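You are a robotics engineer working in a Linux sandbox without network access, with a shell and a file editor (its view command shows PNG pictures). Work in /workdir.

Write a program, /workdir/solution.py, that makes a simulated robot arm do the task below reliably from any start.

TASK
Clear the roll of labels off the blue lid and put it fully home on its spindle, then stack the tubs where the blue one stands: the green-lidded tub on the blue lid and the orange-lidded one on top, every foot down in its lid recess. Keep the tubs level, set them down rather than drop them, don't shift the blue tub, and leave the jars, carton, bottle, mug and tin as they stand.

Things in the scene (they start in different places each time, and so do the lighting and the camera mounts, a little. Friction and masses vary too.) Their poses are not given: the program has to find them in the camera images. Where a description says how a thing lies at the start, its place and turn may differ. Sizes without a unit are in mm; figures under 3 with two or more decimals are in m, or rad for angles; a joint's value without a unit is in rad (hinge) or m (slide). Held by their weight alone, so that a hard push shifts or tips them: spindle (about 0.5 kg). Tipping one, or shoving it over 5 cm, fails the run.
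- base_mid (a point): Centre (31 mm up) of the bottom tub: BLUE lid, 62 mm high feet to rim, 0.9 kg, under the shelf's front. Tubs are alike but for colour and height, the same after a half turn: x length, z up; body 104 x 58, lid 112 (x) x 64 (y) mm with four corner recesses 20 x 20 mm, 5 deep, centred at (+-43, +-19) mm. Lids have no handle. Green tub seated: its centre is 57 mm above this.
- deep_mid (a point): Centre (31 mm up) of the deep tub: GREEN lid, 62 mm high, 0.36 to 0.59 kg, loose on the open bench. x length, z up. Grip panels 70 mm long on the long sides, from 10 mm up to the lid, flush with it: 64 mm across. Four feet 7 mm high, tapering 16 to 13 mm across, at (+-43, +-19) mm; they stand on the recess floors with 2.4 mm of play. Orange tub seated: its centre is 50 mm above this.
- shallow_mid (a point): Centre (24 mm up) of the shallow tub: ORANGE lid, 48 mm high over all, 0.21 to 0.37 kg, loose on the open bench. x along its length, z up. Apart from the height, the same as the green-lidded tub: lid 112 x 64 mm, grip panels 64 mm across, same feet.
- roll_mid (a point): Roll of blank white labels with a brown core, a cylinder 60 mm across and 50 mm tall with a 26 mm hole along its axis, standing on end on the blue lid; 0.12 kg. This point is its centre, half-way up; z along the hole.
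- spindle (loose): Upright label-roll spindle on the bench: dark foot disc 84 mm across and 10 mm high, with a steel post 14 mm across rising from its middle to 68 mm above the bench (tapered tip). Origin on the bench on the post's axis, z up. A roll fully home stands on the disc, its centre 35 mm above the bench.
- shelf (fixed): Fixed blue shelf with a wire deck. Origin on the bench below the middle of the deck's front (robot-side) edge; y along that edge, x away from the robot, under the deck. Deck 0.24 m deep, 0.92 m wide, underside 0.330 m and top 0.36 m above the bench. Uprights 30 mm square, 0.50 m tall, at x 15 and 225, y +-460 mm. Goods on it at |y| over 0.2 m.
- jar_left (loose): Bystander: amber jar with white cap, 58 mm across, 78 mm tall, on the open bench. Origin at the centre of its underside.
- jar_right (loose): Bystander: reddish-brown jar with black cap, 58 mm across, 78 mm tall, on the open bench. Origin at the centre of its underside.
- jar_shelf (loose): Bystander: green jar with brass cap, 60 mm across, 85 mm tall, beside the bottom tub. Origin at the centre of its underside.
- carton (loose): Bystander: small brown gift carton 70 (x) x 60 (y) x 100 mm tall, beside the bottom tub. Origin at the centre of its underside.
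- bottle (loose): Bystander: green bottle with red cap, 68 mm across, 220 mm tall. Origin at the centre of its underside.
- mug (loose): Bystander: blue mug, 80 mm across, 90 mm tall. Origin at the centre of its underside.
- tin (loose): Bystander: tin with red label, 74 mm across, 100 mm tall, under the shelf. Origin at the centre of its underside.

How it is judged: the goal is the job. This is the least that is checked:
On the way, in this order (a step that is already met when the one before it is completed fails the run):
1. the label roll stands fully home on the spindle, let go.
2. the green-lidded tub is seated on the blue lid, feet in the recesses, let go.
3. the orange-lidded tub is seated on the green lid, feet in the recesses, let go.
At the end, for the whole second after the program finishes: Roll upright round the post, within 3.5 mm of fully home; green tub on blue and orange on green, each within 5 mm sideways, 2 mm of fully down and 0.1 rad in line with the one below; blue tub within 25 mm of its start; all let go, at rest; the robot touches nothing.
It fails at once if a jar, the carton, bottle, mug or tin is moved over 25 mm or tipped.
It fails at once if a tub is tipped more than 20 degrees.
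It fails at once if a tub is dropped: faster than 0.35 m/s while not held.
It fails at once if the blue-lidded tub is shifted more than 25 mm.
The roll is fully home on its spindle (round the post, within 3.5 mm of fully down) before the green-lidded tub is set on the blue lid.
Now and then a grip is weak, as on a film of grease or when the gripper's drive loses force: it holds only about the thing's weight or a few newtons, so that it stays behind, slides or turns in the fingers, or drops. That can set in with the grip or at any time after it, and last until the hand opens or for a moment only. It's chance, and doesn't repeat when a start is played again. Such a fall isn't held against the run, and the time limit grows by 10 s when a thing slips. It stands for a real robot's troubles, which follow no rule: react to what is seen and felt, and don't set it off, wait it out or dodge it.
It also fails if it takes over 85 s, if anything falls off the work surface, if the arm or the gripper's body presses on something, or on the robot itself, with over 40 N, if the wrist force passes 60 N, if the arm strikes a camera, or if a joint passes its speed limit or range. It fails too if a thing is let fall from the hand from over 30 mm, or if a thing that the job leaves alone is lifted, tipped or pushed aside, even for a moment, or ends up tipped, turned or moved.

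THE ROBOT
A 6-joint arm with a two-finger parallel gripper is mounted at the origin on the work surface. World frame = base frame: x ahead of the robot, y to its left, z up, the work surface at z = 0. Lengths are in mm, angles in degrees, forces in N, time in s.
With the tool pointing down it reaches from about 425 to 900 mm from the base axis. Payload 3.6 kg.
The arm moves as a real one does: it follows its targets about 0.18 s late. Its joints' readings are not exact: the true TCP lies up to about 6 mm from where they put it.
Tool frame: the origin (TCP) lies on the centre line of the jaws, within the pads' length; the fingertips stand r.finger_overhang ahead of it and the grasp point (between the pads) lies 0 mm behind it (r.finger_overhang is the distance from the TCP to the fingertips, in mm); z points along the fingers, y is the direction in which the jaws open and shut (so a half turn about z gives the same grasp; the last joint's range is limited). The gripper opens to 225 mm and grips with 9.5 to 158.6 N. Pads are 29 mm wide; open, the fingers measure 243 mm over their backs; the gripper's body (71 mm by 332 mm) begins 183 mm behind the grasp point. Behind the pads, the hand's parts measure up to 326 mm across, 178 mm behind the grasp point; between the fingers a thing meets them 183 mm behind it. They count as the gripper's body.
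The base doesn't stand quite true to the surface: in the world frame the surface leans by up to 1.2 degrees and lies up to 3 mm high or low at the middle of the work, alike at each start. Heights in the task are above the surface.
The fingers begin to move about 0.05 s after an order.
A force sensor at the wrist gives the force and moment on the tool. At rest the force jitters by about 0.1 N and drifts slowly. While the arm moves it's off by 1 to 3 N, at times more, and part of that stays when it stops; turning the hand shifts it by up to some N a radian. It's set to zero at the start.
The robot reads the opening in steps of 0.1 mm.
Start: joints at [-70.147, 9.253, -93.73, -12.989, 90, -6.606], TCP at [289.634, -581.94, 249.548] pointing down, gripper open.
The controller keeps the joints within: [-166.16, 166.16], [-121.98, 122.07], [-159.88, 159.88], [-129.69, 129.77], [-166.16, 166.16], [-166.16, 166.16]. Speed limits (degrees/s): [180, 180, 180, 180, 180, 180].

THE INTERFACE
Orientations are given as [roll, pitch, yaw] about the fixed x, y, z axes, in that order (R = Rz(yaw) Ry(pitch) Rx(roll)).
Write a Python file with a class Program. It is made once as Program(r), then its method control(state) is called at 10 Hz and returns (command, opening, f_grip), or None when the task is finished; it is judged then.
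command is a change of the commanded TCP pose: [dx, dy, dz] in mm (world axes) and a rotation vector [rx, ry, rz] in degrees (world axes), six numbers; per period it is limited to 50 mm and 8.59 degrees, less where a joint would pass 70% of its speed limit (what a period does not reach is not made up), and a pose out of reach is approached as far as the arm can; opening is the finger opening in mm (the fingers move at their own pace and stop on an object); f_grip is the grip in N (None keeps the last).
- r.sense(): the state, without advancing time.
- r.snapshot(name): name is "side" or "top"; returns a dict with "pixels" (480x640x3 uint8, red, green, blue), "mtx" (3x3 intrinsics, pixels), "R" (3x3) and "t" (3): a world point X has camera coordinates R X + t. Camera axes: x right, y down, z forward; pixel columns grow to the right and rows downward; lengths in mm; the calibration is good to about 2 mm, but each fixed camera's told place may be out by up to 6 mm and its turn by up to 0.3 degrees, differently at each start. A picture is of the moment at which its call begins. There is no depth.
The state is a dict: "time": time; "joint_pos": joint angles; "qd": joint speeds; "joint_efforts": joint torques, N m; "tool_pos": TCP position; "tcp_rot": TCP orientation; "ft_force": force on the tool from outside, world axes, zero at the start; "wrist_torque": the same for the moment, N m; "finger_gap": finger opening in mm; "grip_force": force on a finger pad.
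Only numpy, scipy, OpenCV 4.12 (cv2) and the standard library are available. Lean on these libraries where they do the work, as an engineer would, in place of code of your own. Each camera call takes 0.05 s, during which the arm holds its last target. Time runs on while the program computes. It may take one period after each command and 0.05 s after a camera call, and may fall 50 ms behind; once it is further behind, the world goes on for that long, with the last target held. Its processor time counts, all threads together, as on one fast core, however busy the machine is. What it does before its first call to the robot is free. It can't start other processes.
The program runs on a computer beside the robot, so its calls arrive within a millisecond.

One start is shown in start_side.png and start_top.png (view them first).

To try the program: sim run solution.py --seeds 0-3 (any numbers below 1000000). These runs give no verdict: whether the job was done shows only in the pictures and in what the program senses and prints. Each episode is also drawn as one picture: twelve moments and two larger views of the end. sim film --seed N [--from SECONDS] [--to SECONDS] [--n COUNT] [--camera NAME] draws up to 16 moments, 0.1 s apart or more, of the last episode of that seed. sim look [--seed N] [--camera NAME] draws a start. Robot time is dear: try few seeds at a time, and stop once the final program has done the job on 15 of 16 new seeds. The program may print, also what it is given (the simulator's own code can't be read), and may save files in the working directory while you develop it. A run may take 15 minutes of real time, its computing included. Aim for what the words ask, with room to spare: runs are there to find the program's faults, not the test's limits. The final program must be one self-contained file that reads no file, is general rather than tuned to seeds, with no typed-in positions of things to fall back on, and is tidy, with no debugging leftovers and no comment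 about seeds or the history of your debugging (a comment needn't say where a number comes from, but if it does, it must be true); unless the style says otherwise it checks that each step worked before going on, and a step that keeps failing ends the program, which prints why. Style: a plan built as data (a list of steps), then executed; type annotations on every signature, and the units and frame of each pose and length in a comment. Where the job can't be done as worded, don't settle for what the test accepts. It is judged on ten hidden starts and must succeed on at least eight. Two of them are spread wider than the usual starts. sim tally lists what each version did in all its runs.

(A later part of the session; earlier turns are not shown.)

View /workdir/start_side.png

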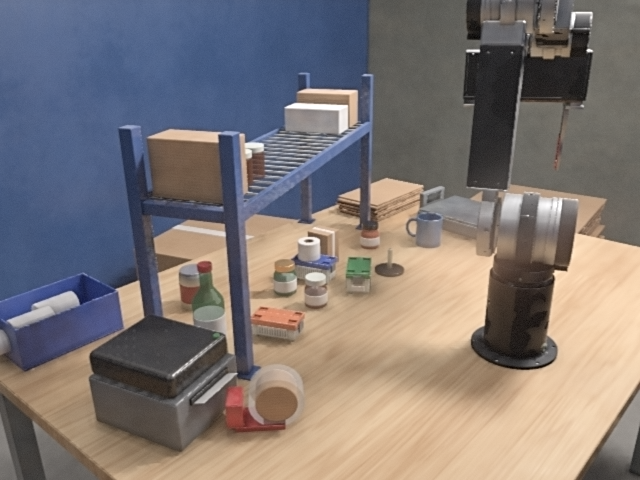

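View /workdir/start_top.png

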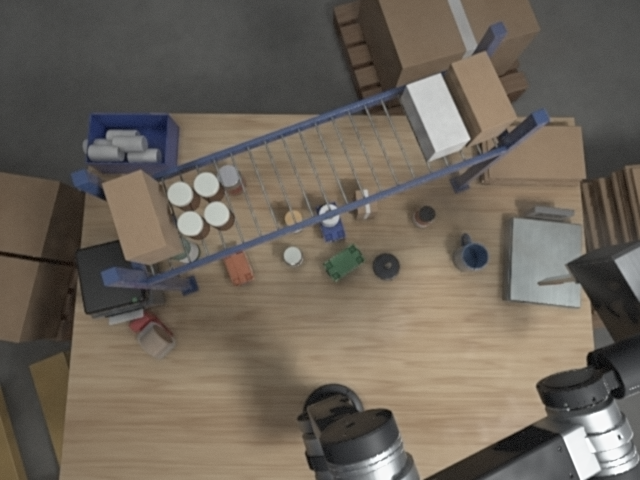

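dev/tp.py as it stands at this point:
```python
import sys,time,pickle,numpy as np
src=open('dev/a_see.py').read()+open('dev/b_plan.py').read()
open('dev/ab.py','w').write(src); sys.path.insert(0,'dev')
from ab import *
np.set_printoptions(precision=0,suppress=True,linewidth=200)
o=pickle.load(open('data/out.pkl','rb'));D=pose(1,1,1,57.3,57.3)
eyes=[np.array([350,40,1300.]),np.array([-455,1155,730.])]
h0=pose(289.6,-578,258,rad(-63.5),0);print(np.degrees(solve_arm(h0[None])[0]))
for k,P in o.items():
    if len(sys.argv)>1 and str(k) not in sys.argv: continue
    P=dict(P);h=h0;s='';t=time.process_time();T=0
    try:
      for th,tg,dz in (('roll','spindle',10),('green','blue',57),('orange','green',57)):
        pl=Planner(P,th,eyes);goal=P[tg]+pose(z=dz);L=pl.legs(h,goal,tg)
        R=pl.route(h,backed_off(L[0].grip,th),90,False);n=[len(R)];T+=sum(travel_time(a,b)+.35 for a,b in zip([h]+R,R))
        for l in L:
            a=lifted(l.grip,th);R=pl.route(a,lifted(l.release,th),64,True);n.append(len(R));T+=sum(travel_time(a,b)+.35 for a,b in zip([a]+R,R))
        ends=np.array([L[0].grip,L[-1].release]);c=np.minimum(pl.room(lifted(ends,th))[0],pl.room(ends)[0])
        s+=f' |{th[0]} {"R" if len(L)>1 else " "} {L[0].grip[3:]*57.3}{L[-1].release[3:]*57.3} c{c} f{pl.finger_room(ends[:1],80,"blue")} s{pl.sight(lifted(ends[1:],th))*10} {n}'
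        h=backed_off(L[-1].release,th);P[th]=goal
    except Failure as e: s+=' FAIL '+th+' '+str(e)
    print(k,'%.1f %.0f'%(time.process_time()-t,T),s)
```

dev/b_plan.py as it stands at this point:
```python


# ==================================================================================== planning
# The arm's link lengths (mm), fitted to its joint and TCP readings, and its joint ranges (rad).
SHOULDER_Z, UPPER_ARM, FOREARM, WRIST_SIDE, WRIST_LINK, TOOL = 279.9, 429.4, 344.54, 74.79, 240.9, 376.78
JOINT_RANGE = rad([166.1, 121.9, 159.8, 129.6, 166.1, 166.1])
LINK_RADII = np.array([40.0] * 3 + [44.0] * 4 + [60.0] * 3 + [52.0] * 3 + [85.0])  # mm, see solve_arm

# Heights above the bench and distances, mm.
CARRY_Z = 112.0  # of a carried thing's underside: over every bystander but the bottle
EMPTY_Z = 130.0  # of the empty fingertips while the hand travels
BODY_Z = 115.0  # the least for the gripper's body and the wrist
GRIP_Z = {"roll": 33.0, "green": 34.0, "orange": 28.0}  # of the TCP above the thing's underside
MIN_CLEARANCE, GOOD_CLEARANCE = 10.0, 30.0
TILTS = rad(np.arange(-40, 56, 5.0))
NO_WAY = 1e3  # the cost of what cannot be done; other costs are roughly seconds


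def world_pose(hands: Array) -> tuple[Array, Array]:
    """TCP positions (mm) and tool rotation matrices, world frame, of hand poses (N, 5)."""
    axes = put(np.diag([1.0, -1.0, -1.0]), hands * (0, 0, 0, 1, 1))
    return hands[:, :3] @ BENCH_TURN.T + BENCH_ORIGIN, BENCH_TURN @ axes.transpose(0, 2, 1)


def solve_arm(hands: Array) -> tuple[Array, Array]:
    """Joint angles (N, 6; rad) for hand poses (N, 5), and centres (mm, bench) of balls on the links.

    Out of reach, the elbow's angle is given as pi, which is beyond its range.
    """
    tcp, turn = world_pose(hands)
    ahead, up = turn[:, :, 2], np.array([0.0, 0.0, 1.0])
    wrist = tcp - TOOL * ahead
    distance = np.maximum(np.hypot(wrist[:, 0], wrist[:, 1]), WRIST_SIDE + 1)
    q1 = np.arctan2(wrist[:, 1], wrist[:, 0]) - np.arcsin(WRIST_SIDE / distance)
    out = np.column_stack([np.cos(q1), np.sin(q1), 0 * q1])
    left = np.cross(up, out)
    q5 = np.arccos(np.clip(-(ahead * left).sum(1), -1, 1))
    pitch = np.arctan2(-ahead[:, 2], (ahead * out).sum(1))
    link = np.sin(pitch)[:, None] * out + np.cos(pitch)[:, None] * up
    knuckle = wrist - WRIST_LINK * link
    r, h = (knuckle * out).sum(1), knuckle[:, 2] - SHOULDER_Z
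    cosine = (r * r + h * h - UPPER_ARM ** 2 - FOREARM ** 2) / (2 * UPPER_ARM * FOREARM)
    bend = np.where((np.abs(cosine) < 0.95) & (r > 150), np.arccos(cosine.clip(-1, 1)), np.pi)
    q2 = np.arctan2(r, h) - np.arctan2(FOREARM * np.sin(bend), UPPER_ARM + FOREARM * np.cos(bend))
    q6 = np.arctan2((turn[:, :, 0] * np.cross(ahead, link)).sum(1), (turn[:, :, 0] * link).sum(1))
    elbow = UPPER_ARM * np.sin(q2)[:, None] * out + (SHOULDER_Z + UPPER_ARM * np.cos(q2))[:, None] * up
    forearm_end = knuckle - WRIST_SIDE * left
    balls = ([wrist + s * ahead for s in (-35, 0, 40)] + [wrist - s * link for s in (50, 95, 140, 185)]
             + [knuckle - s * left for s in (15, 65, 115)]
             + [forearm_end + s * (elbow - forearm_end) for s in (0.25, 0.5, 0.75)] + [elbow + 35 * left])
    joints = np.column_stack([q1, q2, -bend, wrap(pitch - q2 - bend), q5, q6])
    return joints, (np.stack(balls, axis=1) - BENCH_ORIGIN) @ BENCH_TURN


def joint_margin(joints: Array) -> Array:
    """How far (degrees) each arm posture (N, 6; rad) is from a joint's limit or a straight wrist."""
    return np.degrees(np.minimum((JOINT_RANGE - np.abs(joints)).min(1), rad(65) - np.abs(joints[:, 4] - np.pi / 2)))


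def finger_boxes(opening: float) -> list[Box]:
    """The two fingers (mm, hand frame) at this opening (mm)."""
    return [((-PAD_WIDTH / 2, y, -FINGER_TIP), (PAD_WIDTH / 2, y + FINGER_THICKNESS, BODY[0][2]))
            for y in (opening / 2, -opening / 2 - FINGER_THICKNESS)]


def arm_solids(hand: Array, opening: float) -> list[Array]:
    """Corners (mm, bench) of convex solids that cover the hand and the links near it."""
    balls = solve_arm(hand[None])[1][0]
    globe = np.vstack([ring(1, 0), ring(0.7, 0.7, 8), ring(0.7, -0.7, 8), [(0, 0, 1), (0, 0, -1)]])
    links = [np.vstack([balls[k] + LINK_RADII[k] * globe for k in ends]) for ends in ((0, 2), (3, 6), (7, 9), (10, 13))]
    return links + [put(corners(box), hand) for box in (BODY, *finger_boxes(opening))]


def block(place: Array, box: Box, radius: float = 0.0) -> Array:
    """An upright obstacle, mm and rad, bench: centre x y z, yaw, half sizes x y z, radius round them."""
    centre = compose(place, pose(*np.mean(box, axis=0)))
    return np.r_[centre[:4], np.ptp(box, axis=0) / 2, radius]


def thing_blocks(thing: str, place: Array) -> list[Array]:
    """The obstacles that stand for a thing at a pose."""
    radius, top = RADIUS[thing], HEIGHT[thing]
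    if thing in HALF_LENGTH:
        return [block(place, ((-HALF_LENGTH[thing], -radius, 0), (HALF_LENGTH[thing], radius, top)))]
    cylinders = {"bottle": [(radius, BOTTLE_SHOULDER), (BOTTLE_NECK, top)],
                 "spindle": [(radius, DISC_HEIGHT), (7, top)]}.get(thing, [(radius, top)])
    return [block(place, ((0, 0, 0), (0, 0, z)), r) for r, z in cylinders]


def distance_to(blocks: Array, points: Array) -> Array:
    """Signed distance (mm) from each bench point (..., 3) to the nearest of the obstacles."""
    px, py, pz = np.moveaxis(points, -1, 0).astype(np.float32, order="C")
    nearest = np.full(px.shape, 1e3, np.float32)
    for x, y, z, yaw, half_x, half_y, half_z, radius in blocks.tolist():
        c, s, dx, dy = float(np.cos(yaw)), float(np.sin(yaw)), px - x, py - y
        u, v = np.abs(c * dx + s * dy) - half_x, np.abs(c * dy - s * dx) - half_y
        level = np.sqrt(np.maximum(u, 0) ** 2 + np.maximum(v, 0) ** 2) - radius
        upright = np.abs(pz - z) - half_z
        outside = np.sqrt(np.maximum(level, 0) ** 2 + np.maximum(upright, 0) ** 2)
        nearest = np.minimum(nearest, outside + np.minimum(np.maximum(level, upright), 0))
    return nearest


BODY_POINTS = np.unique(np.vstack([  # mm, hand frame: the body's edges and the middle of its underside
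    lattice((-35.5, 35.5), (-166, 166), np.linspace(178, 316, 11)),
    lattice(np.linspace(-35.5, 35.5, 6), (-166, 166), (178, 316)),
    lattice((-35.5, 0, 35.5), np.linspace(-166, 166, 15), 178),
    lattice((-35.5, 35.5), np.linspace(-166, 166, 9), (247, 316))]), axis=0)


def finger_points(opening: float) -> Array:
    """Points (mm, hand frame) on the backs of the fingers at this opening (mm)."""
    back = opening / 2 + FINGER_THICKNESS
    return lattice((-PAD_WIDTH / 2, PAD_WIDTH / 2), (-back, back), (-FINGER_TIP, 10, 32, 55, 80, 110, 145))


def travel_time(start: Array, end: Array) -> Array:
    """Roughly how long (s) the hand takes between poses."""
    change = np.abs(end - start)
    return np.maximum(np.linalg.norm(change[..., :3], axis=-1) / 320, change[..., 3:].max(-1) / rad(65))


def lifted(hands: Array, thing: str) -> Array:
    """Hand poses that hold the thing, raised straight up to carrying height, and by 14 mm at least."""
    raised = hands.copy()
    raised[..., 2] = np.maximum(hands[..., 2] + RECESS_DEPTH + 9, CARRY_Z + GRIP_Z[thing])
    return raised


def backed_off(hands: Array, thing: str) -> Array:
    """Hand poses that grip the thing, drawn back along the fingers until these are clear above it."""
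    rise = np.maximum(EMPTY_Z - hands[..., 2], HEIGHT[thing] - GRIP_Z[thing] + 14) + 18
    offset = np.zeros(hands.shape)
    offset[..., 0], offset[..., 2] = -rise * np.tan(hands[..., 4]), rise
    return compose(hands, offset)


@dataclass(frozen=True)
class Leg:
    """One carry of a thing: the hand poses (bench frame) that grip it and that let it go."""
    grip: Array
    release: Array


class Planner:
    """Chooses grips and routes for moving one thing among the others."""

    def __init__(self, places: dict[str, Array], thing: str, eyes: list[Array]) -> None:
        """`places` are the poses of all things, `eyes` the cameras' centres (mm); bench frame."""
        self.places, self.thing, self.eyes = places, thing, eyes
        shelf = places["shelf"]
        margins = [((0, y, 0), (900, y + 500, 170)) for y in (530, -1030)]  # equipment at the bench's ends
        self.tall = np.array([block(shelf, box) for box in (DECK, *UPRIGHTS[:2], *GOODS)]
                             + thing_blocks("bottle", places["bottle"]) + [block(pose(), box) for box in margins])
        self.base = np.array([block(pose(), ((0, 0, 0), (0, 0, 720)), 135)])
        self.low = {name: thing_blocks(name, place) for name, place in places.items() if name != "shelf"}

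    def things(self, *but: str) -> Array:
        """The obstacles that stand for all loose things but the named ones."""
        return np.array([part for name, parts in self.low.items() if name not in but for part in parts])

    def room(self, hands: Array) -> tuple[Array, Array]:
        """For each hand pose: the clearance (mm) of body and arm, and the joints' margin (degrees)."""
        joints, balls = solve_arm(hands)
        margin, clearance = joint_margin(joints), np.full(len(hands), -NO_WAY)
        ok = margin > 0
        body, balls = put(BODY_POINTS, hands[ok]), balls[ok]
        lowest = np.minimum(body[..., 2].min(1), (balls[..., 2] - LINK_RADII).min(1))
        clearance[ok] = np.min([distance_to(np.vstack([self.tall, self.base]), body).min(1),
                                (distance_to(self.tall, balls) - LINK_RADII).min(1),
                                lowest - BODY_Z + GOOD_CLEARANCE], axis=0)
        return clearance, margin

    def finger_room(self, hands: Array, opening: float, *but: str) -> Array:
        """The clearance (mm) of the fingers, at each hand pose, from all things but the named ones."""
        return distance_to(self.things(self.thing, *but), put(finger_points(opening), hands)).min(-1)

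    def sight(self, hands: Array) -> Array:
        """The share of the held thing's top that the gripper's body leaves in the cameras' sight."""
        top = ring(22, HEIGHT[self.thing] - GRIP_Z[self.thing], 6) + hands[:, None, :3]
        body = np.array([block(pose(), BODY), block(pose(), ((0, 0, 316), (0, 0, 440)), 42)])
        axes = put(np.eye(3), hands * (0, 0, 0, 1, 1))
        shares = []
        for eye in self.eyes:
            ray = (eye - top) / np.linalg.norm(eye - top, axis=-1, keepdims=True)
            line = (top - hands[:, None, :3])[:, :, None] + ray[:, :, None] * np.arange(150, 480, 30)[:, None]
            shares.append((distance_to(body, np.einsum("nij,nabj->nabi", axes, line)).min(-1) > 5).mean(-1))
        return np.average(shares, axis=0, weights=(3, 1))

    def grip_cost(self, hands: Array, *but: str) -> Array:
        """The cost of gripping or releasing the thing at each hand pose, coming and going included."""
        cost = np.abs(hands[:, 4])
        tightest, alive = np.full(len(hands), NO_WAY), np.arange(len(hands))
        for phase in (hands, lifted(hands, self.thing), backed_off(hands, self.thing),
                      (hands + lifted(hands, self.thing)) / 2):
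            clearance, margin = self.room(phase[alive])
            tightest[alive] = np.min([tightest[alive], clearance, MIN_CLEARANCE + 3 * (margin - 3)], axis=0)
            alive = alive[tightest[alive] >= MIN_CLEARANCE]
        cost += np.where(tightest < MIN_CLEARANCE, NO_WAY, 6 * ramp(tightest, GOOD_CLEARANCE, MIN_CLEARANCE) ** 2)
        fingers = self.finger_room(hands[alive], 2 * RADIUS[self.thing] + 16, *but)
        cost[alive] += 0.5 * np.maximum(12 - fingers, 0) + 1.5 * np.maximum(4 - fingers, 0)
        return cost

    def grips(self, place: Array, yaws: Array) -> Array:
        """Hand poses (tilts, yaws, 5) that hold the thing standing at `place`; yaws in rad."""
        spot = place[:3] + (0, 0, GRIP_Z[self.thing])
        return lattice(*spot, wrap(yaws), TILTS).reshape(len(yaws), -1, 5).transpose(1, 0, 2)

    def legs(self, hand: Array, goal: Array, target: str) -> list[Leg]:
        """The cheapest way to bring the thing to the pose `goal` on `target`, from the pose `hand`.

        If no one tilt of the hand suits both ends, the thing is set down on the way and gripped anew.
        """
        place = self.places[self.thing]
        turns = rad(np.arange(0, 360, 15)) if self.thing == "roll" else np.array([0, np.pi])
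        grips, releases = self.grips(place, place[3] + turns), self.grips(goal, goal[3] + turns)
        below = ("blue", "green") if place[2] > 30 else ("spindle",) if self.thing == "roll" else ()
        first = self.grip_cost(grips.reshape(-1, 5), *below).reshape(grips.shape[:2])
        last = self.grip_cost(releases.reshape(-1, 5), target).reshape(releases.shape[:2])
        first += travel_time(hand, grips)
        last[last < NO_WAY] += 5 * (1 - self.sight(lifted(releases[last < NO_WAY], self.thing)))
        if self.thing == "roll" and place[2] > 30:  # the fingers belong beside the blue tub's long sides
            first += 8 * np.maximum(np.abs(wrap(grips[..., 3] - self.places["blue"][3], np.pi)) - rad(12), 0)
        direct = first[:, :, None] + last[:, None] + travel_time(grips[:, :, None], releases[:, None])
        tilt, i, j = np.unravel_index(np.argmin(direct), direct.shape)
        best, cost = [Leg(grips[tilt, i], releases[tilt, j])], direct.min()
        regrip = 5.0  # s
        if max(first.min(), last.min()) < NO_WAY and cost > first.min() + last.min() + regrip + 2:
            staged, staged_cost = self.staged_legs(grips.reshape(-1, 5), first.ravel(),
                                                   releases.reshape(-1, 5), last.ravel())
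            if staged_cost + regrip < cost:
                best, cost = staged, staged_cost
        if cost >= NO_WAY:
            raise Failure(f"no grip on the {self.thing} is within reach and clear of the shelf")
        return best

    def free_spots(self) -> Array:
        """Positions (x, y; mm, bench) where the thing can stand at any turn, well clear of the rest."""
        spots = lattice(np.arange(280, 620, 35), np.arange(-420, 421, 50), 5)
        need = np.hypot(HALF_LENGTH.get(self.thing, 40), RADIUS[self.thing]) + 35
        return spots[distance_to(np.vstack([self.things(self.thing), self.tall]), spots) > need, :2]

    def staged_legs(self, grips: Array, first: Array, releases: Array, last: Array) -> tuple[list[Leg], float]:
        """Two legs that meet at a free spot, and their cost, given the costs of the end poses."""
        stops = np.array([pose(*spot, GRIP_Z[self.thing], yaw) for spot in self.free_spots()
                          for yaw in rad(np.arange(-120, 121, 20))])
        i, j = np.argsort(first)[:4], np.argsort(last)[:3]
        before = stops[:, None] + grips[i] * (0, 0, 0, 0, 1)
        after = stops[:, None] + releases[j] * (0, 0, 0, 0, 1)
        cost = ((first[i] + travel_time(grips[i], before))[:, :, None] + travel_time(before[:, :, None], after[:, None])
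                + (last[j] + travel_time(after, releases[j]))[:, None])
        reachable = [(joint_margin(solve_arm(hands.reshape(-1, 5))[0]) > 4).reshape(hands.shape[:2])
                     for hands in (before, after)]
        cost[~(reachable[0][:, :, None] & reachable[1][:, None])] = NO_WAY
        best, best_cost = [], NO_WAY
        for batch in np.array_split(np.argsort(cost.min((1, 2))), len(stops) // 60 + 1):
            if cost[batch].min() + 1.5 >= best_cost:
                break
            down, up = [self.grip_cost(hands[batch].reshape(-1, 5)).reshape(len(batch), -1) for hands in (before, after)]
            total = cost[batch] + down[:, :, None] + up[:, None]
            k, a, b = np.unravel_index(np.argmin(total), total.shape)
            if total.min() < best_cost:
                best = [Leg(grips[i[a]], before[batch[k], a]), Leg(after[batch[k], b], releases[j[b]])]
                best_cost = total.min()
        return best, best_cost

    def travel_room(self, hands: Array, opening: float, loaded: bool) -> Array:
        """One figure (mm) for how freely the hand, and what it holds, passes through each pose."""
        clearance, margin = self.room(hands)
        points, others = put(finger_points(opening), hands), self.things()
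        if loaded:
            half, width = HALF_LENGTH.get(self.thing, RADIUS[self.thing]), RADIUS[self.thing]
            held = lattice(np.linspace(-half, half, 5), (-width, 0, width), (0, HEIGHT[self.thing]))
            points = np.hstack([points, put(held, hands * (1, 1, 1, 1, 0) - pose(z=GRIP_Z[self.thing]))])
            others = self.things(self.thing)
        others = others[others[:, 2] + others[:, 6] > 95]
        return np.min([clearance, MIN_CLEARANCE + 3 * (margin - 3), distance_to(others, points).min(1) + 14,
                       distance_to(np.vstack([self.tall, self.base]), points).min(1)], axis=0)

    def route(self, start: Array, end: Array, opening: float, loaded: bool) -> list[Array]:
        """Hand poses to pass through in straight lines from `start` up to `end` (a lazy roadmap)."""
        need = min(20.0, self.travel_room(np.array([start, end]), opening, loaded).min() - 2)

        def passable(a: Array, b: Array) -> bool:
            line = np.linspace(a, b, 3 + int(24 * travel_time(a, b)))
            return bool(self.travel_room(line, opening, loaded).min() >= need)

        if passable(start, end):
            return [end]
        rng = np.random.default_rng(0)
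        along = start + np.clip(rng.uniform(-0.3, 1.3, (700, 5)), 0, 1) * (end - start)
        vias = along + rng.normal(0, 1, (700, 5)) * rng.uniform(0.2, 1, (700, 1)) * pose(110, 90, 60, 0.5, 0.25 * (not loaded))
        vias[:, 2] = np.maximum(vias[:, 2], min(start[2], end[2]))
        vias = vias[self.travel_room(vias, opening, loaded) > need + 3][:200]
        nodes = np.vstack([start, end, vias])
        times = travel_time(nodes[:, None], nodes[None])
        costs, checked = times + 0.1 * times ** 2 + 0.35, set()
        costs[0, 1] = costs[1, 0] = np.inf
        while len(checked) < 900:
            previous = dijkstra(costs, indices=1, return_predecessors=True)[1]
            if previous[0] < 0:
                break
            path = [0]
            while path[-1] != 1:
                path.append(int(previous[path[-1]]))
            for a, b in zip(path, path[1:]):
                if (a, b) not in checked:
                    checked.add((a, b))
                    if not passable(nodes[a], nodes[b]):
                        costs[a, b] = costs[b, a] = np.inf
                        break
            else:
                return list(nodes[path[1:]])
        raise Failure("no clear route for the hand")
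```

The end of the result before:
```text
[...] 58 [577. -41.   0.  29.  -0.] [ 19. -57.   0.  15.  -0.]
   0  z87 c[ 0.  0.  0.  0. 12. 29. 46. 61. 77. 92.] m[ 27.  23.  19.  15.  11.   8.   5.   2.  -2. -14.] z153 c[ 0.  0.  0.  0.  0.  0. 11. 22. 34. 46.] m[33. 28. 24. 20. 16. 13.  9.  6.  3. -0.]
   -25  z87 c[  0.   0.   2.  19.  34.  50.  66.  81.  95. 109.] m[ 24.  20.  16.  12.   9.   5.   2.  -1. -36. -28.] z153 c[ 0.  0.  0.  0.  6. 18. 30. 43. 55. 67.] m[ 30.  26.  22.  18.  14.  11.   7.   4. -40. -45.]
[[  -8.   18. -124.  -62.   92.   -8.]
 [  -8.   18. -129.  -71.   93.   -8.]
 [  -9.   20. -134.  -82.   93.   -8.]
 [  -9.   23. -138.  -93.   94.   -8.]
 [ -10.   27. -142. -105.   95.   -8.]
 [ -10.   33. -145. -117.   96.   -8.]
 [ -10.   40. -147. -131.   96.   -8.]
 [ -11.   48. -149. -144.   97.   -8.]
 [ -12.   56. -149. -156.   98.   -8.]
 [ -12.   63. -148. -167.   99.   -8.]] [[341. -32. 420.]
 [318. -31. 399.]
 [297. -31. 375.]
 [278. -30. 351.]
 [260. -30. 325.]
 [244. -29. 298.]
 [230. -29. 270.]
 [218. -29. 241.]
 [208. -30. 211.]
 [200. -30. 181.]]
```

```bash
cd /workdir; python3 - <<'E'
s=open('dev/b_plan.py').read()
def rep(a,b):
    global s
    assert a in s,a
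    s=s.replace(a,b)
rep('''CARRY_Z = 112.0  # of a carried thing's underside: over every bystander but the bottle
EMPTY_Z = 130.0  # of the empty fingertips while the hand travels
BODY_Z = 115.0  # the least for the gripper's body and the wrist
GRIP_Z = {"roll": 33.0, "green": 34.0, "orange": 28.0}  # of the TCP above the thing's underside
MIN_CLEARANCE, GOOD_CLEARANCE = 10.0, 30.0
TILTS = rad(np.arange(-40, 56, 5.0))
''','''HOVER_Z = 80.0  # a thing's underside goes straight up or down below this: over the post and jars
CARRY_Z = 112.0  # of a carried thing's underside: over every bystander but the bottle
EMPTY_Z = 125.0  # of the empty fingertips while the hand travels
BODY_Z = 88.0  # the gripper's body and the wrist keep their clearance above this
GRIP_Z = {"roll": 28.0, "green": 32.0, "orange": 27.0}  # of the TCP above the thing's underside
GRIP_SETBACKS = (-3.0, 6.0, 14.0, 22.0)  # of the TCP from a tub's middle, towards the wrist
MIN_CLEARANCE, GOOD_CLEARANCE = 7.0, 25.0
TILTS = rad(np.r_[-40:15:5, 15:45:1.5, 45:61:3])
''')
rep('(r > 150)','(r > 130)')
a=s.index('def lifted(');b=s.index('@dataclass(frozen=True)\nclass Leg')
s=s[:a]+'''def drawn_back(hands: Array, rise: Any) -> Array:
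    """Hand poses moved back along the fingers until they are `rise` mm higher."""
    offset = np.zeros(hands.shape)
    offset[..., 0], offset[..., 2] = -rise * np.tan(hands[..., 4].clip(-0.7, 0.7)), rise
    return compose(hands, offset)


def hovering(hands: Array, thing: str) -> Array:
    """Hand poses that hold the thing where it stands, raised straight up until it is free."""
    raised = hands.copy()
    raised[..., 2] = np.maximum(hands[..., 2] + RECESS_DEPTH + 7, HOVER_Z + GRIP_Z[thing])
    return raised


def carrying(hands: Array, thing: str) -> Array:
    """Hand poses that hold the thing where it stands, taken on from hovering to carrying height."""
    raised = hovering(hands, thing)
    return drawn_back(raised, np.maximum(CARRY_Z + GRIP_Z[thing] - raised[..., 2], 0))


def backed_off(hands: Array, thing: str) -> Array:
    """Hand poses that grip the thing, drawn back until the fingertips are clear above it."""
    return drawn_back(hands, np.maximum(EMPTY_Z - hands[..., 2], HEIGHT[thing] - GRIP_Z[thing] + 14) + 18)


'''+s[b:]
rep('''    grip: Array
    release: Array
''','''    grip: Array
    release: Array
    hold: Array  # the offset (mm, rad) that takes the hand's pose to the thing's
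''')
rep('''        clearance[ok] = np.min([distance_to(np.vstack([self.tall, self.base]), body).min(1),
                                (distance_to(self.tall, balls) - LINK_RADII).min(1),
                                lowest - BODY_Z + GOOD_CLEARANCE], axis=0)
        return clearance, margin
''','''        clearance[ok] = np.min([distance_to(np.vstack([self.tall, self.base]), body).min(1),
                                (distance_to(self.tall, balls) - LINK_RADII).min(1),
                                lowest - BODY_Z, MIN_CLEARANCE + 3 * (margin[ok] - 1.5)], axis=0)
        return clearance
''')
rep('''-> tuple[Array, Array]:
        """For each hand pose: the clearance (mm) of body and arm, and the joints' margin (degrees)."""''','''-> Array:
        """The clearance (mm) of body and arm at each hand pose; a joint near its limit counts too."""''')
rep('''        cost = np.abs(hands[:, 4])
''','''        cost = np.abs(hands[:, 4]).copy()
''')
rep('np.abs(hands[:, 4]).copy()','np.abs(hands[:, 4])')
rep('''        for phase in (hands, lifted(hands, self.thing), backed_off(hands, self.thing),
                      (hands + lifted(hands, self.thing)) / 2):
            clearance, margin = self.room(phase[alive])
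            tightest[alive] = np.min([tightest[alive], clearance, MIN_CLEARANCE + 3 * (margin - 3)], axis=0)
''','''        above = hovering(hands, self.thing)
        for phase in (hands, above, carrying(hands, self.thing), backed_off(hands, self.thing), (hands + above) / 2):
            tightest[alive] = np.minimum(tightest[alive], self.room(phase[alive]))
''')
a=s.index('    def grips(');b=s.index('    def free_spots')
s=s[:a]+'''    def holds(self) -> tuple[Array, Array]:
        """The ways to hold the thing, as offsets (mm, rad) from the hand to it, and their costs."""
        holds = lattice(GRIP_SETBACKS if self.thing in TUBS else 0, 0, -GRIP_Z[self.thing], 0, -TILTS)
        holds[:, 0] *= -np.sign(holds[:, 4])
        return holds, 0.12 * np.abs(holds[:, 0])  # held off its middle, a tub turns if the grip weakens

    def legs(self, hand: Array, goal: Array, target: str) -> list[Leg]:
        """The cheapest way to bring the thing to the pose `goal` on `target`, from the pose `hand`.

        If no one hold suits both ends, the thing is set down on the way and gripped anew.
        """
        place, (holds, hold_costs) = self.places[self.thing], self.holds()
        turns = rad(np.arange(0, 360, 12)) if self.thing == "roll" else np.array([0, np.pi])
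        grips, releases = [compose(lattice(*end[:3], wrap(end[3] + turns), 0)[None], -holds[:, None])
                           for end in (place, goal)]  # (holds, turns, 5)
        below = ("blue", "green") if place[2] > 30 else ("spindle",) if self.thing == "roll" else ()
        first = self.grip_cost(grips.reshape(-1, 5), *below).reshape(grips.shape[:2])
        last = self.grip_cost(releases.reshape(-1, 5), target).reshape(releases.shape[:2])
        first += travel_time(hand, grips) + hold_costs[:, None] / 2
        last += hold_costs[:, None] / 2
        last[last < NO_WAY] += 4 * (1 - self.sight(hovering(releases[last < NO_WAY], self.thing)))
        if self.thing == "roll" and place[2] > 30:  # the fingers belong beside the blue tub's long sides
            first += 8 * np.maximum(np.abs(wrap(grips[..., 3] - self.places["blue"][3], np.pi)) - rad(12), 0)
        direct = first[:, :, None] + last[:, None] + travel_time(grips[:, :, None], releases[:, None])
        k, i, j = np.unravel_index(np.argmin(direct), direct.shape)
        best, cost = [Leg(grips[k, i], releases[k, j], holds[k])], direct.min()
        regrip = 5.0  # s
        if max(first.min(), last.min()) < NO_WAY and cost > first.min() + last.min() + regrip + 2:
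            ends = []
            for hands, costs in ((grips, first), (releases, last)):
                ks = np.argsort(costs.min(1))[:12:2]
                turn = costs[ks].argmin(1)
                ends.append((hands[ks, turn], holds[ks], costs[ks, turn]))
            staged, staged_cost = self.staged_legs(*ends)
            if staged_cost + regrip < cost:
                best, cost = staged, staged_cost
        if cost >= NO_WAY:
            raise Failure(f"no grip on the {self.thing} is within reach and clear of the shelf")
        return best

'''+s[b:]
a=s.index('    def staged_legs');b=s.index('    def route(')
s=s[:a]+'''    def staged_legs(self, *ends: tuple[Array, Array, Array]) -> tuple[list[Leg], float]:
        """Two legs that meet at a free spot, and their cost.

        `ends` give the choices for the first grip and the last release: hand poses, holds, costs.
        """
        stops = np.array([pose(*spot, 0, yaw) for spot in self.free_spots() for yaw in rad(np.arange(-120, 121, 20))])
        hands = [compose(stops[:, None], -holds[None]) for _, holds, _ in ends]  # (stops, choices, 5)
        costs = [cost + travel_time(end, there) for (end, _, cost), there in zip(ends, hands)]
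        for cost, there in zip(costs, hands):
            cost[joint_margin(solve_arm(there.reshape(-1, 5))[0]).reshape(cost.shape) < 3] = NO_WAY
        bound = costs[0].min(1) + costs[1].min(1)
        best, best_cost = [], NO_WAY
        for batch in np.array_split(np.argsort(bound), len(stops) // 40 + 1):
            if bound[batch].min() + 1.5 >= best_cost:
                break
            down, up = [cost[batch] + self.grip_cost(there[batch].reshape(-1, 5)).reshape(len(batch), -1)
                        for cost, there in zip(costs, hands)]
            turning = travel_time(hands[0][batch][:, :, None], hands[1][batch][:, None])
            total = down[:, :, None] + up[:, None] + turning
            k, a, b = np.unravel_index(np.argmin(total), total.shape)
            if total.min() < best_cost:
                best = [Leg(ends[0][0][a], hands[0][batch[k], a], ends[0][1][a]),
                        Leg(hands[1][batch[k], b], ends[1][0][b], ends[1][1][b])]
                best_cost = total.min()
        return best, best_cost

    def travel_room(self, hands: Array, opening: float, hold: Optional[Array]) -> Array:
        """The clearance (mm) at each hand pose of the robot and, given its hold, of the thing."""
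        points, others = put(finger_points(opening), hands), self.things()
        if hold is not None:
            half, width = HALF_LENGTH.get(self.thing, RADIUS[self.thing]), RADIUS[self.thing]
            held = lattice(np.linspace(-half, half, 5), (-width, 0, width), (0, HEIGHT[self.thing]))
            points, others = np.hstack([points, put(held, compose(hands, hold))]), self.things(self.thing)
        others = others[others[:, 2] + others[:, 6] > 95]  # the rest are lower than any route
        return np.min([self.room(hands), distance_to(others, points).min(1) + 14,
                       distance_to(np.vstack([self.tall, self.base]), points).min(1)], axis=0)

'''+s[b:]
s=s.replace('opening: float, loaded: bool','opening: float, hold: Optional[Array] = None').replace('opening, loaded)','opening, hold)').replace('(not loaded)','(hold is None)')
open('dev/b_plan.py','w').write(s)
s=open('dev/tp.py').read()
s=s.replace('90,False','90').replace('64,True','64,l.hold').replace('lifted(l.','carrying(l.').replace('lifted(','hovering(').replace('th))[0],pl.room(ends)[0])','th)),pl.room(ends))').replace('{L[-1].release[3:]*57.3}','{L[-1].release[3:]*57.3}{L[0].hold[0]:.0f},{L[-1].hold[0]:.0f}')
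open('dev/tp.py','w').write(s)
E
export OMP_NUM_THREADS=1 OPENBLAS_NUM_THREADS=1; python3 dev/tp.py
```

```text
[[-70.  10. -93. -12.  90.  -7.]]
0 0.2 12  |r   [-3. 24.][-51.  24.]0,0 c[24. 42.] f[28.] s[10.] [1, 1] |g R [-2.  0.][ 5. 33.]0,-3 c[47. 28.] f[17.] s[10.] [1, 1, 2] |o   [41. 36.][ 5. 36.]6,6 c[17. 29.] f[67.] s[10.] [2, 2]
1 0.3 12  |r   [ 2. 23.][-45.  23.]0,0 c[26. 22.] f[13.] s[10.] [1, 1] |g R [42.  0.][ 1. 32.]0,-3 c[55. 31.] f[55.] s[10.] [1, 1, 2] |o   [-38.  24.][ 1. 24.]14,14 c[25. 25.] f[46.] s[6.] [2, 2]
2 0.3 12  |r   [-14.  30.][-63.  30.]0,0 c[27. 26.] f[34.] s[10.] [1, 1] |g R [14.  0.][-16.  33.]0,-3 c[23. 23.] f[50.] s[10.] [1, 1, 1] |o R [-18.   0.][-16.  38.]0,6 c[40. 23.] f[79.] s[10.] [1, 1, 2]
3 0.2 7  |r   [ 2. 26.][-21.  26.]0,0 c[43. 29.] f[35.] s[10.] [1, 1] |g R [-61.  23.][-11.  30.]-3,6 c[22. 27.] f[68.] s[10.] [2, 1, 1] FAIL orange no grip on the orange is within reach and clear of the shelf
4 0.1 3  |r   [ 0. 23.][25. 23.]0,0 c[24. 37.] f[29.] s[10.] [1, 1] FAIL green no grip on the green is within reach and clear of the shelf
5 0.1 8  |r   [-2. 27.][10. 27.]0,0 c[27. 22.] f[24.] s[10.] [1, 1] |g R [-10.   0.][-12.  33.]0,-3 c[35. 24.] f[36.] s[10.] [1, 1, 1] FAIL orange no grip on the orange is within reach and clear of the shelf
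6 0.2 13  |r   [ 0. 27.][-12.  27.]0,0 c[25. 28.] f[39.] s[10.] [1, 1] |g R [-7.  0.][-7. 33.]0,-3 c[50. 23.] f[49.] s[10.] [1, 1, 1] |o R [-47.  10.][-7. 36.]6,-3 c[23. 26.] f[69.] s[10.] [1, 1, 2]
7 0.2 9  |r   [ 2. 23.][-58.  23.]0,0 c[26. 41.] f[28.] s[10.] [1, 1] |g R [-33.   0.][-4. 32.]0,-3 c[43. 34.] f[67.] s[10.] [2, 1, 2] FAIL orange no grip on the orange is within reach and clear of the shelf
8 0.1 4  |r   [-1. 24.][47. 24.]0,0 c[25. 34.] f[35.] s[10.] [1, 1] FAIL green no grip on the green is within reach and clear of the shelf
9 0.3 15  |r   [ 2. 20.][14. 20.]0,0 c[22. 24.] f[27.] s[10.] [1, 1] |g R [-74.  26.][11. 33.]-3,-3 c[11. 30.] f[34.] s[10.] [2, 1, 2] |o R [-31.   0.][11. 36.]0,6 c[49. 25.] f[83.] s[10.] [1, 1, 2]
10 0.2 11  |r   [-3. 24.][-3. 24.]0,0 c[24. 26.] f[31.] s[10.] [1, 1] |g   [57. 27.][-12.  27.]6,6 c[14. 26.] f[66.] s[8.] [1, 1] |o R [-19. -10.][-12.  36.]3,-3 c[27. 27.] f[45.] s[10.] [1, 1, 2]
11 0.4 2  FAIL roll no clear route for the hand
12 0.1 3  |r   [-4. 24.][-38.  24.]0,0 c[28. 36.] f[32.] s[10.] [1, 1] FAIL green no grip on the green is within reach and clear of the shelf
13 2.0 4  |r   [-7. 24.][29. 24.]0,0 c[25. 29.] f[31.] s[8.] [2, 1] FAIL green no clear route for the hand
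14 0.3 14  |r   [ 1. 24.][-94.  24.]0,0 c[25. 24.] f[44.] s[10.] [1, 2] |g   [91. 32.][10. 32.]-3,-3 c[18. 32.] f[10.] s[10.] [2, 2] |o R [-48.  10.][10. 36.]-3,-3 c[33. 24.] f[83.] s[10.] [1, 1, 2]
15 0.2 6  |r R [ 2. 23.][2. 0.]0,-0 c[25. 39.] f[43.] s[2.] [1, 2, 1] FAIL green no grip on the green is within reach and clear of the shelf
16 0.5 12  |r   [-1. 20.][22. 20.]0,0 c[24. 38.] f[38.] s[10.] [1, 1] |g   [74. 29.][ 9. 29.]6,6 c[16. 21.] f[94.] s[9.] [2, 1] |o R [-42.   0.][ 9. 39.]0,-3 c[30. 27.] f[51.] s[10.] [1, 1, 3]
17 0.3 12  |r   [-1. 23.][23. 23.]0,0 c[23. 32.] f[24.] s[10.] [1, 1] |g   [-44.  24.][ 4. 24.]6,6 c[23. 25.] f[35.] s[6.] [2, 1] |o R [-15.   0.][ 4. 32.]0,-3 c[39. 23.] f[16.] s[10.] [1, 1, 2]
18 0.6 8  |r   [-17.  21.][-18.  21.]0,0 c[26. 21.] f[35.] s[10.] [3, 1] |g R [-80.  54.][-18.  32.]6,-3 c[20. 36.] f[26.] s[10.] [1, 1, 1] FAIL orange no grip on the orange is within reach and clear of the shelf
19 0.2 12  |r   [-5. 27.][-39.  27.]0,0 c[29. 56.] f[33.] s[10.] [1, 1] |g R [4. 0.][ 2. 32.]0,6 c[70. 31.] f[62.] s[10.] [1, 1, 2] |o R [3. 0.][ 2. 35.]0,-3 c[50. 26.] f[21.] s[10.] [1, 1, 2]
20 0.2 11  |r   [ 1. 27.][25. 27.]0,0 c[38. 29.] f[11.] s[8.] [1, 1] |g R [41.  5.][16. 35.]-3,-3 c[30. 26.] f[75.] s[10.] [1, 1, 1] |o   [75. 42.][16. 42.]-3,-3 c[48. 27.] f[40.] s[10.] [1, 2]
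21 0.2 12  |r   [-0. 29.][-39.  29.]0,0 c[27. 35.] f[29.] s[10.] [1, 1] |g R [-47.   0.][-12.  32.]0,-3 c[39. 26.] f[21.] s[10.] [1, 1, 1] |o R [-19.   0.][-12.  39.]0,-3 c[76. 28.] f[36.] s[10.] [1, 1, 2]
22 0.2 8  |r   [-1. 20.][25. 20.]0,0 c[24. 24.] f[33.] s[10.] [1, 1] |g   [-27.  32.][10. 32.]-3,-3 c[19. 31.] f[12.] s[10.] [2, 1] FAIL orange no grip on the orange is within reach and clear of the shelf
23 0.1 4  |r   [-4. 26.][46. 26.]0,0 c[25. 27.] f[33.] s[10.] [1, 1] FAIL green no grip on the green is within reach and clear of the shelf
24 0.3 13  |r   [ 0. 26.][12. 26.]0,0 c[28. 27.] f[31.] s[10.] [1, 1] |g   [-54.  32.][-10.  32.]-3,-3 c[22. 28.] f[81.] s[10.] [2, 1] |o R [54.  0.][-10.  35.]0,6 c[46. 24.] f[85.] s[10.] [1, 1, 2]
25 0.3 9  |r   [-0. 17.][-61.  17.]0,0 c[22. 21.] f[46.] s[10.] [1, 2] |g R [35.  0.][14. 30.]0,6 c[43. 29.] f[127.] s[10.] [1, 1, 1] FAIL orange no grip on the orange is within reach and clear of the shelf
26 0.2 12  |r   [-0. 27.][-13.  27.]0,0 c[38. 37.] f[47.] s[10.] [1, 1] |g R [-48.   5.][-9. 33.]-3,-3 c[30. 30.] f[36.] s[10.] [1, 1, 1] |o R [56. 17.][-9. 38.]-3,-3 c[27. 22.] f[60.] s[10.] [1, 1, 2]
27 0.1 8  |r   [ 2. 27.][-59.  27.]0,0 c[32. 23.] f[30.] s[10.] [1, 1] |g R [-42.  15.][-9. 30.]-3,6 c[27. 24.] f[14.] s[9.] [1, 1, 1] FAIL orange no grip on the orange is within reach and clear of the shelf
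28 0.3 12  |r   [-2. 18.][-85.  18.]0,0 c[28. 73.] f[43.] s[10.] [1, 1] |g   [-6. 23.][-7. 23.]6,6 c[15. 22.] f[32.] s[6.] [2, 1] |o   [75. 33.][-7. 33.]-3,-3 c[25. 30.] f[75.] s[10.] [1, 2]
29 0.3 13  |r   [-0. 29.][12. 29.]0,0 c[28. 36.] f[36.] s[10.] [1, 1] |g R [16. 15.][-7. 33.]-3,-3 c[23. 35.] f[41.] s[10.] [2, 1, 1] |o R [-38.   0.][-7. 38.]0,-3 c[28. 28.] f[48.] s[10.] [1, 2, 2]
30 0.3 11  |r   [-1. 23.][-51.  23.]0,0 c[29. 41.] f[31.] s[10.] [1, 1] |g R [-31.  17.][13. 33.]-3,-3 c[40. 27.] f[17.] s[10.] [1, 1, 1] |o R [21.  0.][13. 38.]0,6 c[45. 26.] f[70.] s[10.] [1, 1, 2]
31 0.2 11  |r   [ 1. 24.][24. 24.]0,0 c[28. 43.] f[36.] s[10.] [1, 1] |g R [40.  0.][-11.  33.]0,-3 c[40. 25.] f[54.] s[10.] [1, 1, 2] |o   [-76.  38.][-11.  38.]-3,-3 c[22. 20.] f[20.] s[10.] [1, 2]
32 0.2 11  |r   [-4. 23.][22. 23.]0,0 c[25. 28.] f[31.] s[10.] [1, 1] |g   [-37.  30.][ 0. 30.]14,14 c[ 7. 42.] f[32.] s[9.] [2, 1] |o   [70. 36.][ 0. 36.]-3,-3 c[22. 30.] f[29.] s[10.] [1, 2]
33 0.3 13  |r   [-2. 26.][-61.  26.]0,0 c[25. 24.] f[39.] s[10.] [1, 1] |g   [91. 33.][ 4. 33.]-3,-3 c[28. 23.] f[20.] s[10.] [2, 1] |o R [-70.   0.][ 4. 35.]0,-3 c[45. 27.] f[61.] s[10.] [1, 1, 2]
34 0.0 0  FAIL roll no grip on the roll is within reach and clear of the shelf
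35 0.1 4  |r   [ 3. 24.][ 3. 24.]0,0 c[28. 25.] f[35.] s[10.] [1, 1] FAIL green no grip on the green is within reach and clear of the shelf
36 0.2 9  |r   [ 1. 21.][71. 21.]0,0 c[21. 24.] f[34.] s[10.] [1, 2] |g R [-27.   0.][ 9. 32.]0,-3 c[42. 26.] f[73.] s[10.] [1, 1, 2] FAIL orange no grip on the orange is within reach and clear of the shelf
37 0.1 4  |r   [ 2. 26.][72. 26.]0,0 c[25. 32.] f[97.] s[10.] [1, 1] FAIL green no grip on the green is within reach and clear of the shelf
38 0.6 7  |r   [-18.  20.][-53.  20.]0,0 c[25. 44.] f[27.] s[10.] [3, 1] |g R [-92.  57.][-30.  29.]22,6 c[11. 18.] f[10.] s[10.] [1, 1, 1] FAIL orange no grip on the orange is within reach and clear of the shelf
39 0.2 10  |r   [ 1. 29.][11. 29.]0,0 c[28. 27.] f[22.] s[10.] [1, 1] |g R [20.  0.][-10.  32.]0,-3 c[57. 30.] f[25.] s[10.] [1, 1, 2] |o   [40. 26.][-10.  26.]22,22 c[29. 13.] f[43.] s[6.] [1, 1]
40 0.2 10  |r   [-2. 26.][70. 26.]0,0 c[28. 29.] f[16.] s[10.] [1, 1] |g   [-11.  32.][-6. 32.]-3,-3 c[23. 41.] f[70.] s[10.] [2, 1] |o   [-48.  24.][-6. 24.]22,22 c[20. 21.] f[62.] s[6.] [1, 2]
41 0.1 8  |r   [ 6. 23.][-5. 23.]0,0 c[21. 24.] f[35.] s[10.] [1, 1] |g R [13.  0.][14. 26.]0,6 c[29. 17.] f[47.] s[9.] [1, 1, 1] FAIL orange no grip on the orange is within reach and clear of the shelf
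42 0.2 10  |r   [47. 54.][61. 54.]0,0 c[12. 26.] f[11.] s[10.] [2, 1] |g R [85. 48.][11. 32.]-3,6 c[11. 33.] f[33.] s[10.] [1, 1, 1] |o   [-54.  32.][11. 32.]-3,-3 c[14. 15.] f[66.] s[10.] [1, 1]
43 0.3 12  |r   [ 0. 24.][15. 24.]0,0 c[26. 27.] f[27.] s[10.] [1, 1] |g R [57.  0.][-4. 33.]0,-3 c[36. 27.] f[81.] s[10.] [1, 1, 1] |o R [-14.  10.][-4. 36.]-3,-3 c[23. 27.] f[82.] s[10.] [1, 1, 2]
44 0.3 11  |r   [ 3. 23.][39. 23.]0,0 c[26. 34.] f[28.] s[10.] [1, 1] |g   [79. 32.][-4. 32.]-3,-3 c[41. 29.] f[62.] s[10.] [1, 2] |o R [-66.  10.][-4. 33.]-3,-3 c[28. 27.] f[93.] s[10.] [1, 1, 2]
45 0.1 4  |r   [ 1. 29.][13. 29.]0,0 c[37. 24.] f[27.] s[10.] [1, 1] FAIL green no grip on the green is within reach and clear of the shelf
46 0.2 5  |r   [-12.  26.][-10.  26.]0,0 c[20. 18.] f[29.] s[9.] [3, 2] FAIL green no grip on the green is within reach and clear of the shelf
47 0.1 4  |r   [-2. 27.][10. 27.]0,0 c[32. 36.] f[41.] s[10.] [1, 1] FAIL green no grip on the green is within reach and clear of the shelf
48 0.7 14  |r R [ 7. 26.][8. 0.]0,-0 c[18. 25.] f[27.] s[2.] [2, 2, 1] |g   [93. 23.][ 8. 23.]22,22 c[10. 12.] f[67.] s[6.] [2, 2] |o R [-25.  15.][ 8. 26.]-3,14 c[20. 17.] f[52.] s[10.] [1, 1, 2]
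49 1.2 8  |r   [-14.  21.][-51.  21.]0,0 c[26. 34.] f[23.] s[10.] [3, 1] FAIL green no clear route for the hand
50 0.2 13  |r   [-4. 23.][-17.  23.]0,0 c[20. 19.] f[35.] s[9.] [1, 1] |g R [31. 10.][11. 29.]-3,22 c[31. 16.] f[56.] s[10.] [2, 1, 1] |o R [68. 51.][11. 32.]6,22 c[23. 10.] f[13.] s[10.] [2, 1, 2]
51 0.3 12  |r   [-2. 24.][10. 24.]0,0 c[27. 32.] f[38.] s[10.] [1, 1] |g R [74.  0.][ 6. 32.]0,-3 c[73. 30.] f[77.] s[10.] [2, 1, 2] |o   [45. 36.][ 6. 36.]-3,-3 c[17. 23.] f[12.] s[10.] [1, 2]
52 0.5 14  |r   [-14.  29.][57. 29.]0,0 c[25. 38.] f[18.] s[10.] [1, 2] |g R [ 9. 23.][-18.  36.]-3,-3 c[27. 28.] f[29.] s[10.] [2, 1, 1] |o R [-4.  0.][-18.  39.]0,6 c[85. 23.] f[64.] s[10.] [1, 1, 2]
53 0.5 9  |r   [ 9. 24.][32. 24.]0,0 c[20. 40.] f[34.] s[10.] [1, 1] |g   [17. 23.][14. 23.]6,6 c[20. 17.] f[74.] s[8.] [3, 2] FAIL orange no grip on the orange is within reach and clear of the shelf
54 0.2 5  |r   [-11.  23.][-24.  23.]0,0 c[24. 24.] f[39.] s[10.] [3, 1] FAIL green no grip on the green is within reach and clear of the shelf
55 0.3 12  |r   [-1. 26.][-71.  26.]0,0 c[26. 28.] f[23.] s[10.] [1, 1] |g   [66. 32.][-10.  32.]-3,-3 c[48. 30.] f[21.] s[10.] [2, 1] |o R [-22.   0.][-10.  33.]0,6 c[39. 26.] f[94.] s[10.] [1, 1, 2]
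56 0.3 11  |r   [ 1. 23.][60. 23.]0,0 c[28. 36.] f[38.] s[10.] [1, 1] |g   [43. 26.][ 5. 26.]6,6 c[25. 25.] f[64.] s[6.] [1, 1] |o R [47. 21.][ 5. 35.]22,-3 c[10. 27.] f[38.] s[10.] [2, 1, 2]
57 0.2 10  |r   [ 2. 26.][ 1. 26.]0,0 c[29. 41.] f[29.] s[10.] [1, 1] |g   [44. 32.][-2. 32.]14,14 c[10. 38.] f[18.] s[10.] [2, 1] |o   [71. 32.][-2. 32.]6,6 c[10. 28.] f[32.] s[10.] [1, 2]
58 0.1 3  |r   [26. 27.][49. 27.]0,0 c[25. 25.] f[29.] s[10.] [1, 1] FAIL green no grip on the green is within reach and clear of the shelf
59 0.5 11  |r   [-6. 27.][-81.  27.]0,0 c[26. 22.] f[46.] s[10.] [1, 1] |g R [-88.  48.][-19.  30.]-3,6 c[24. 20.] f[37.] s[10.] [1, 1, 1] |o R [9. 0.][-19.  32.]0,22 c[44. 21.] f[61.] s[10.] [1, 1, 3]
```

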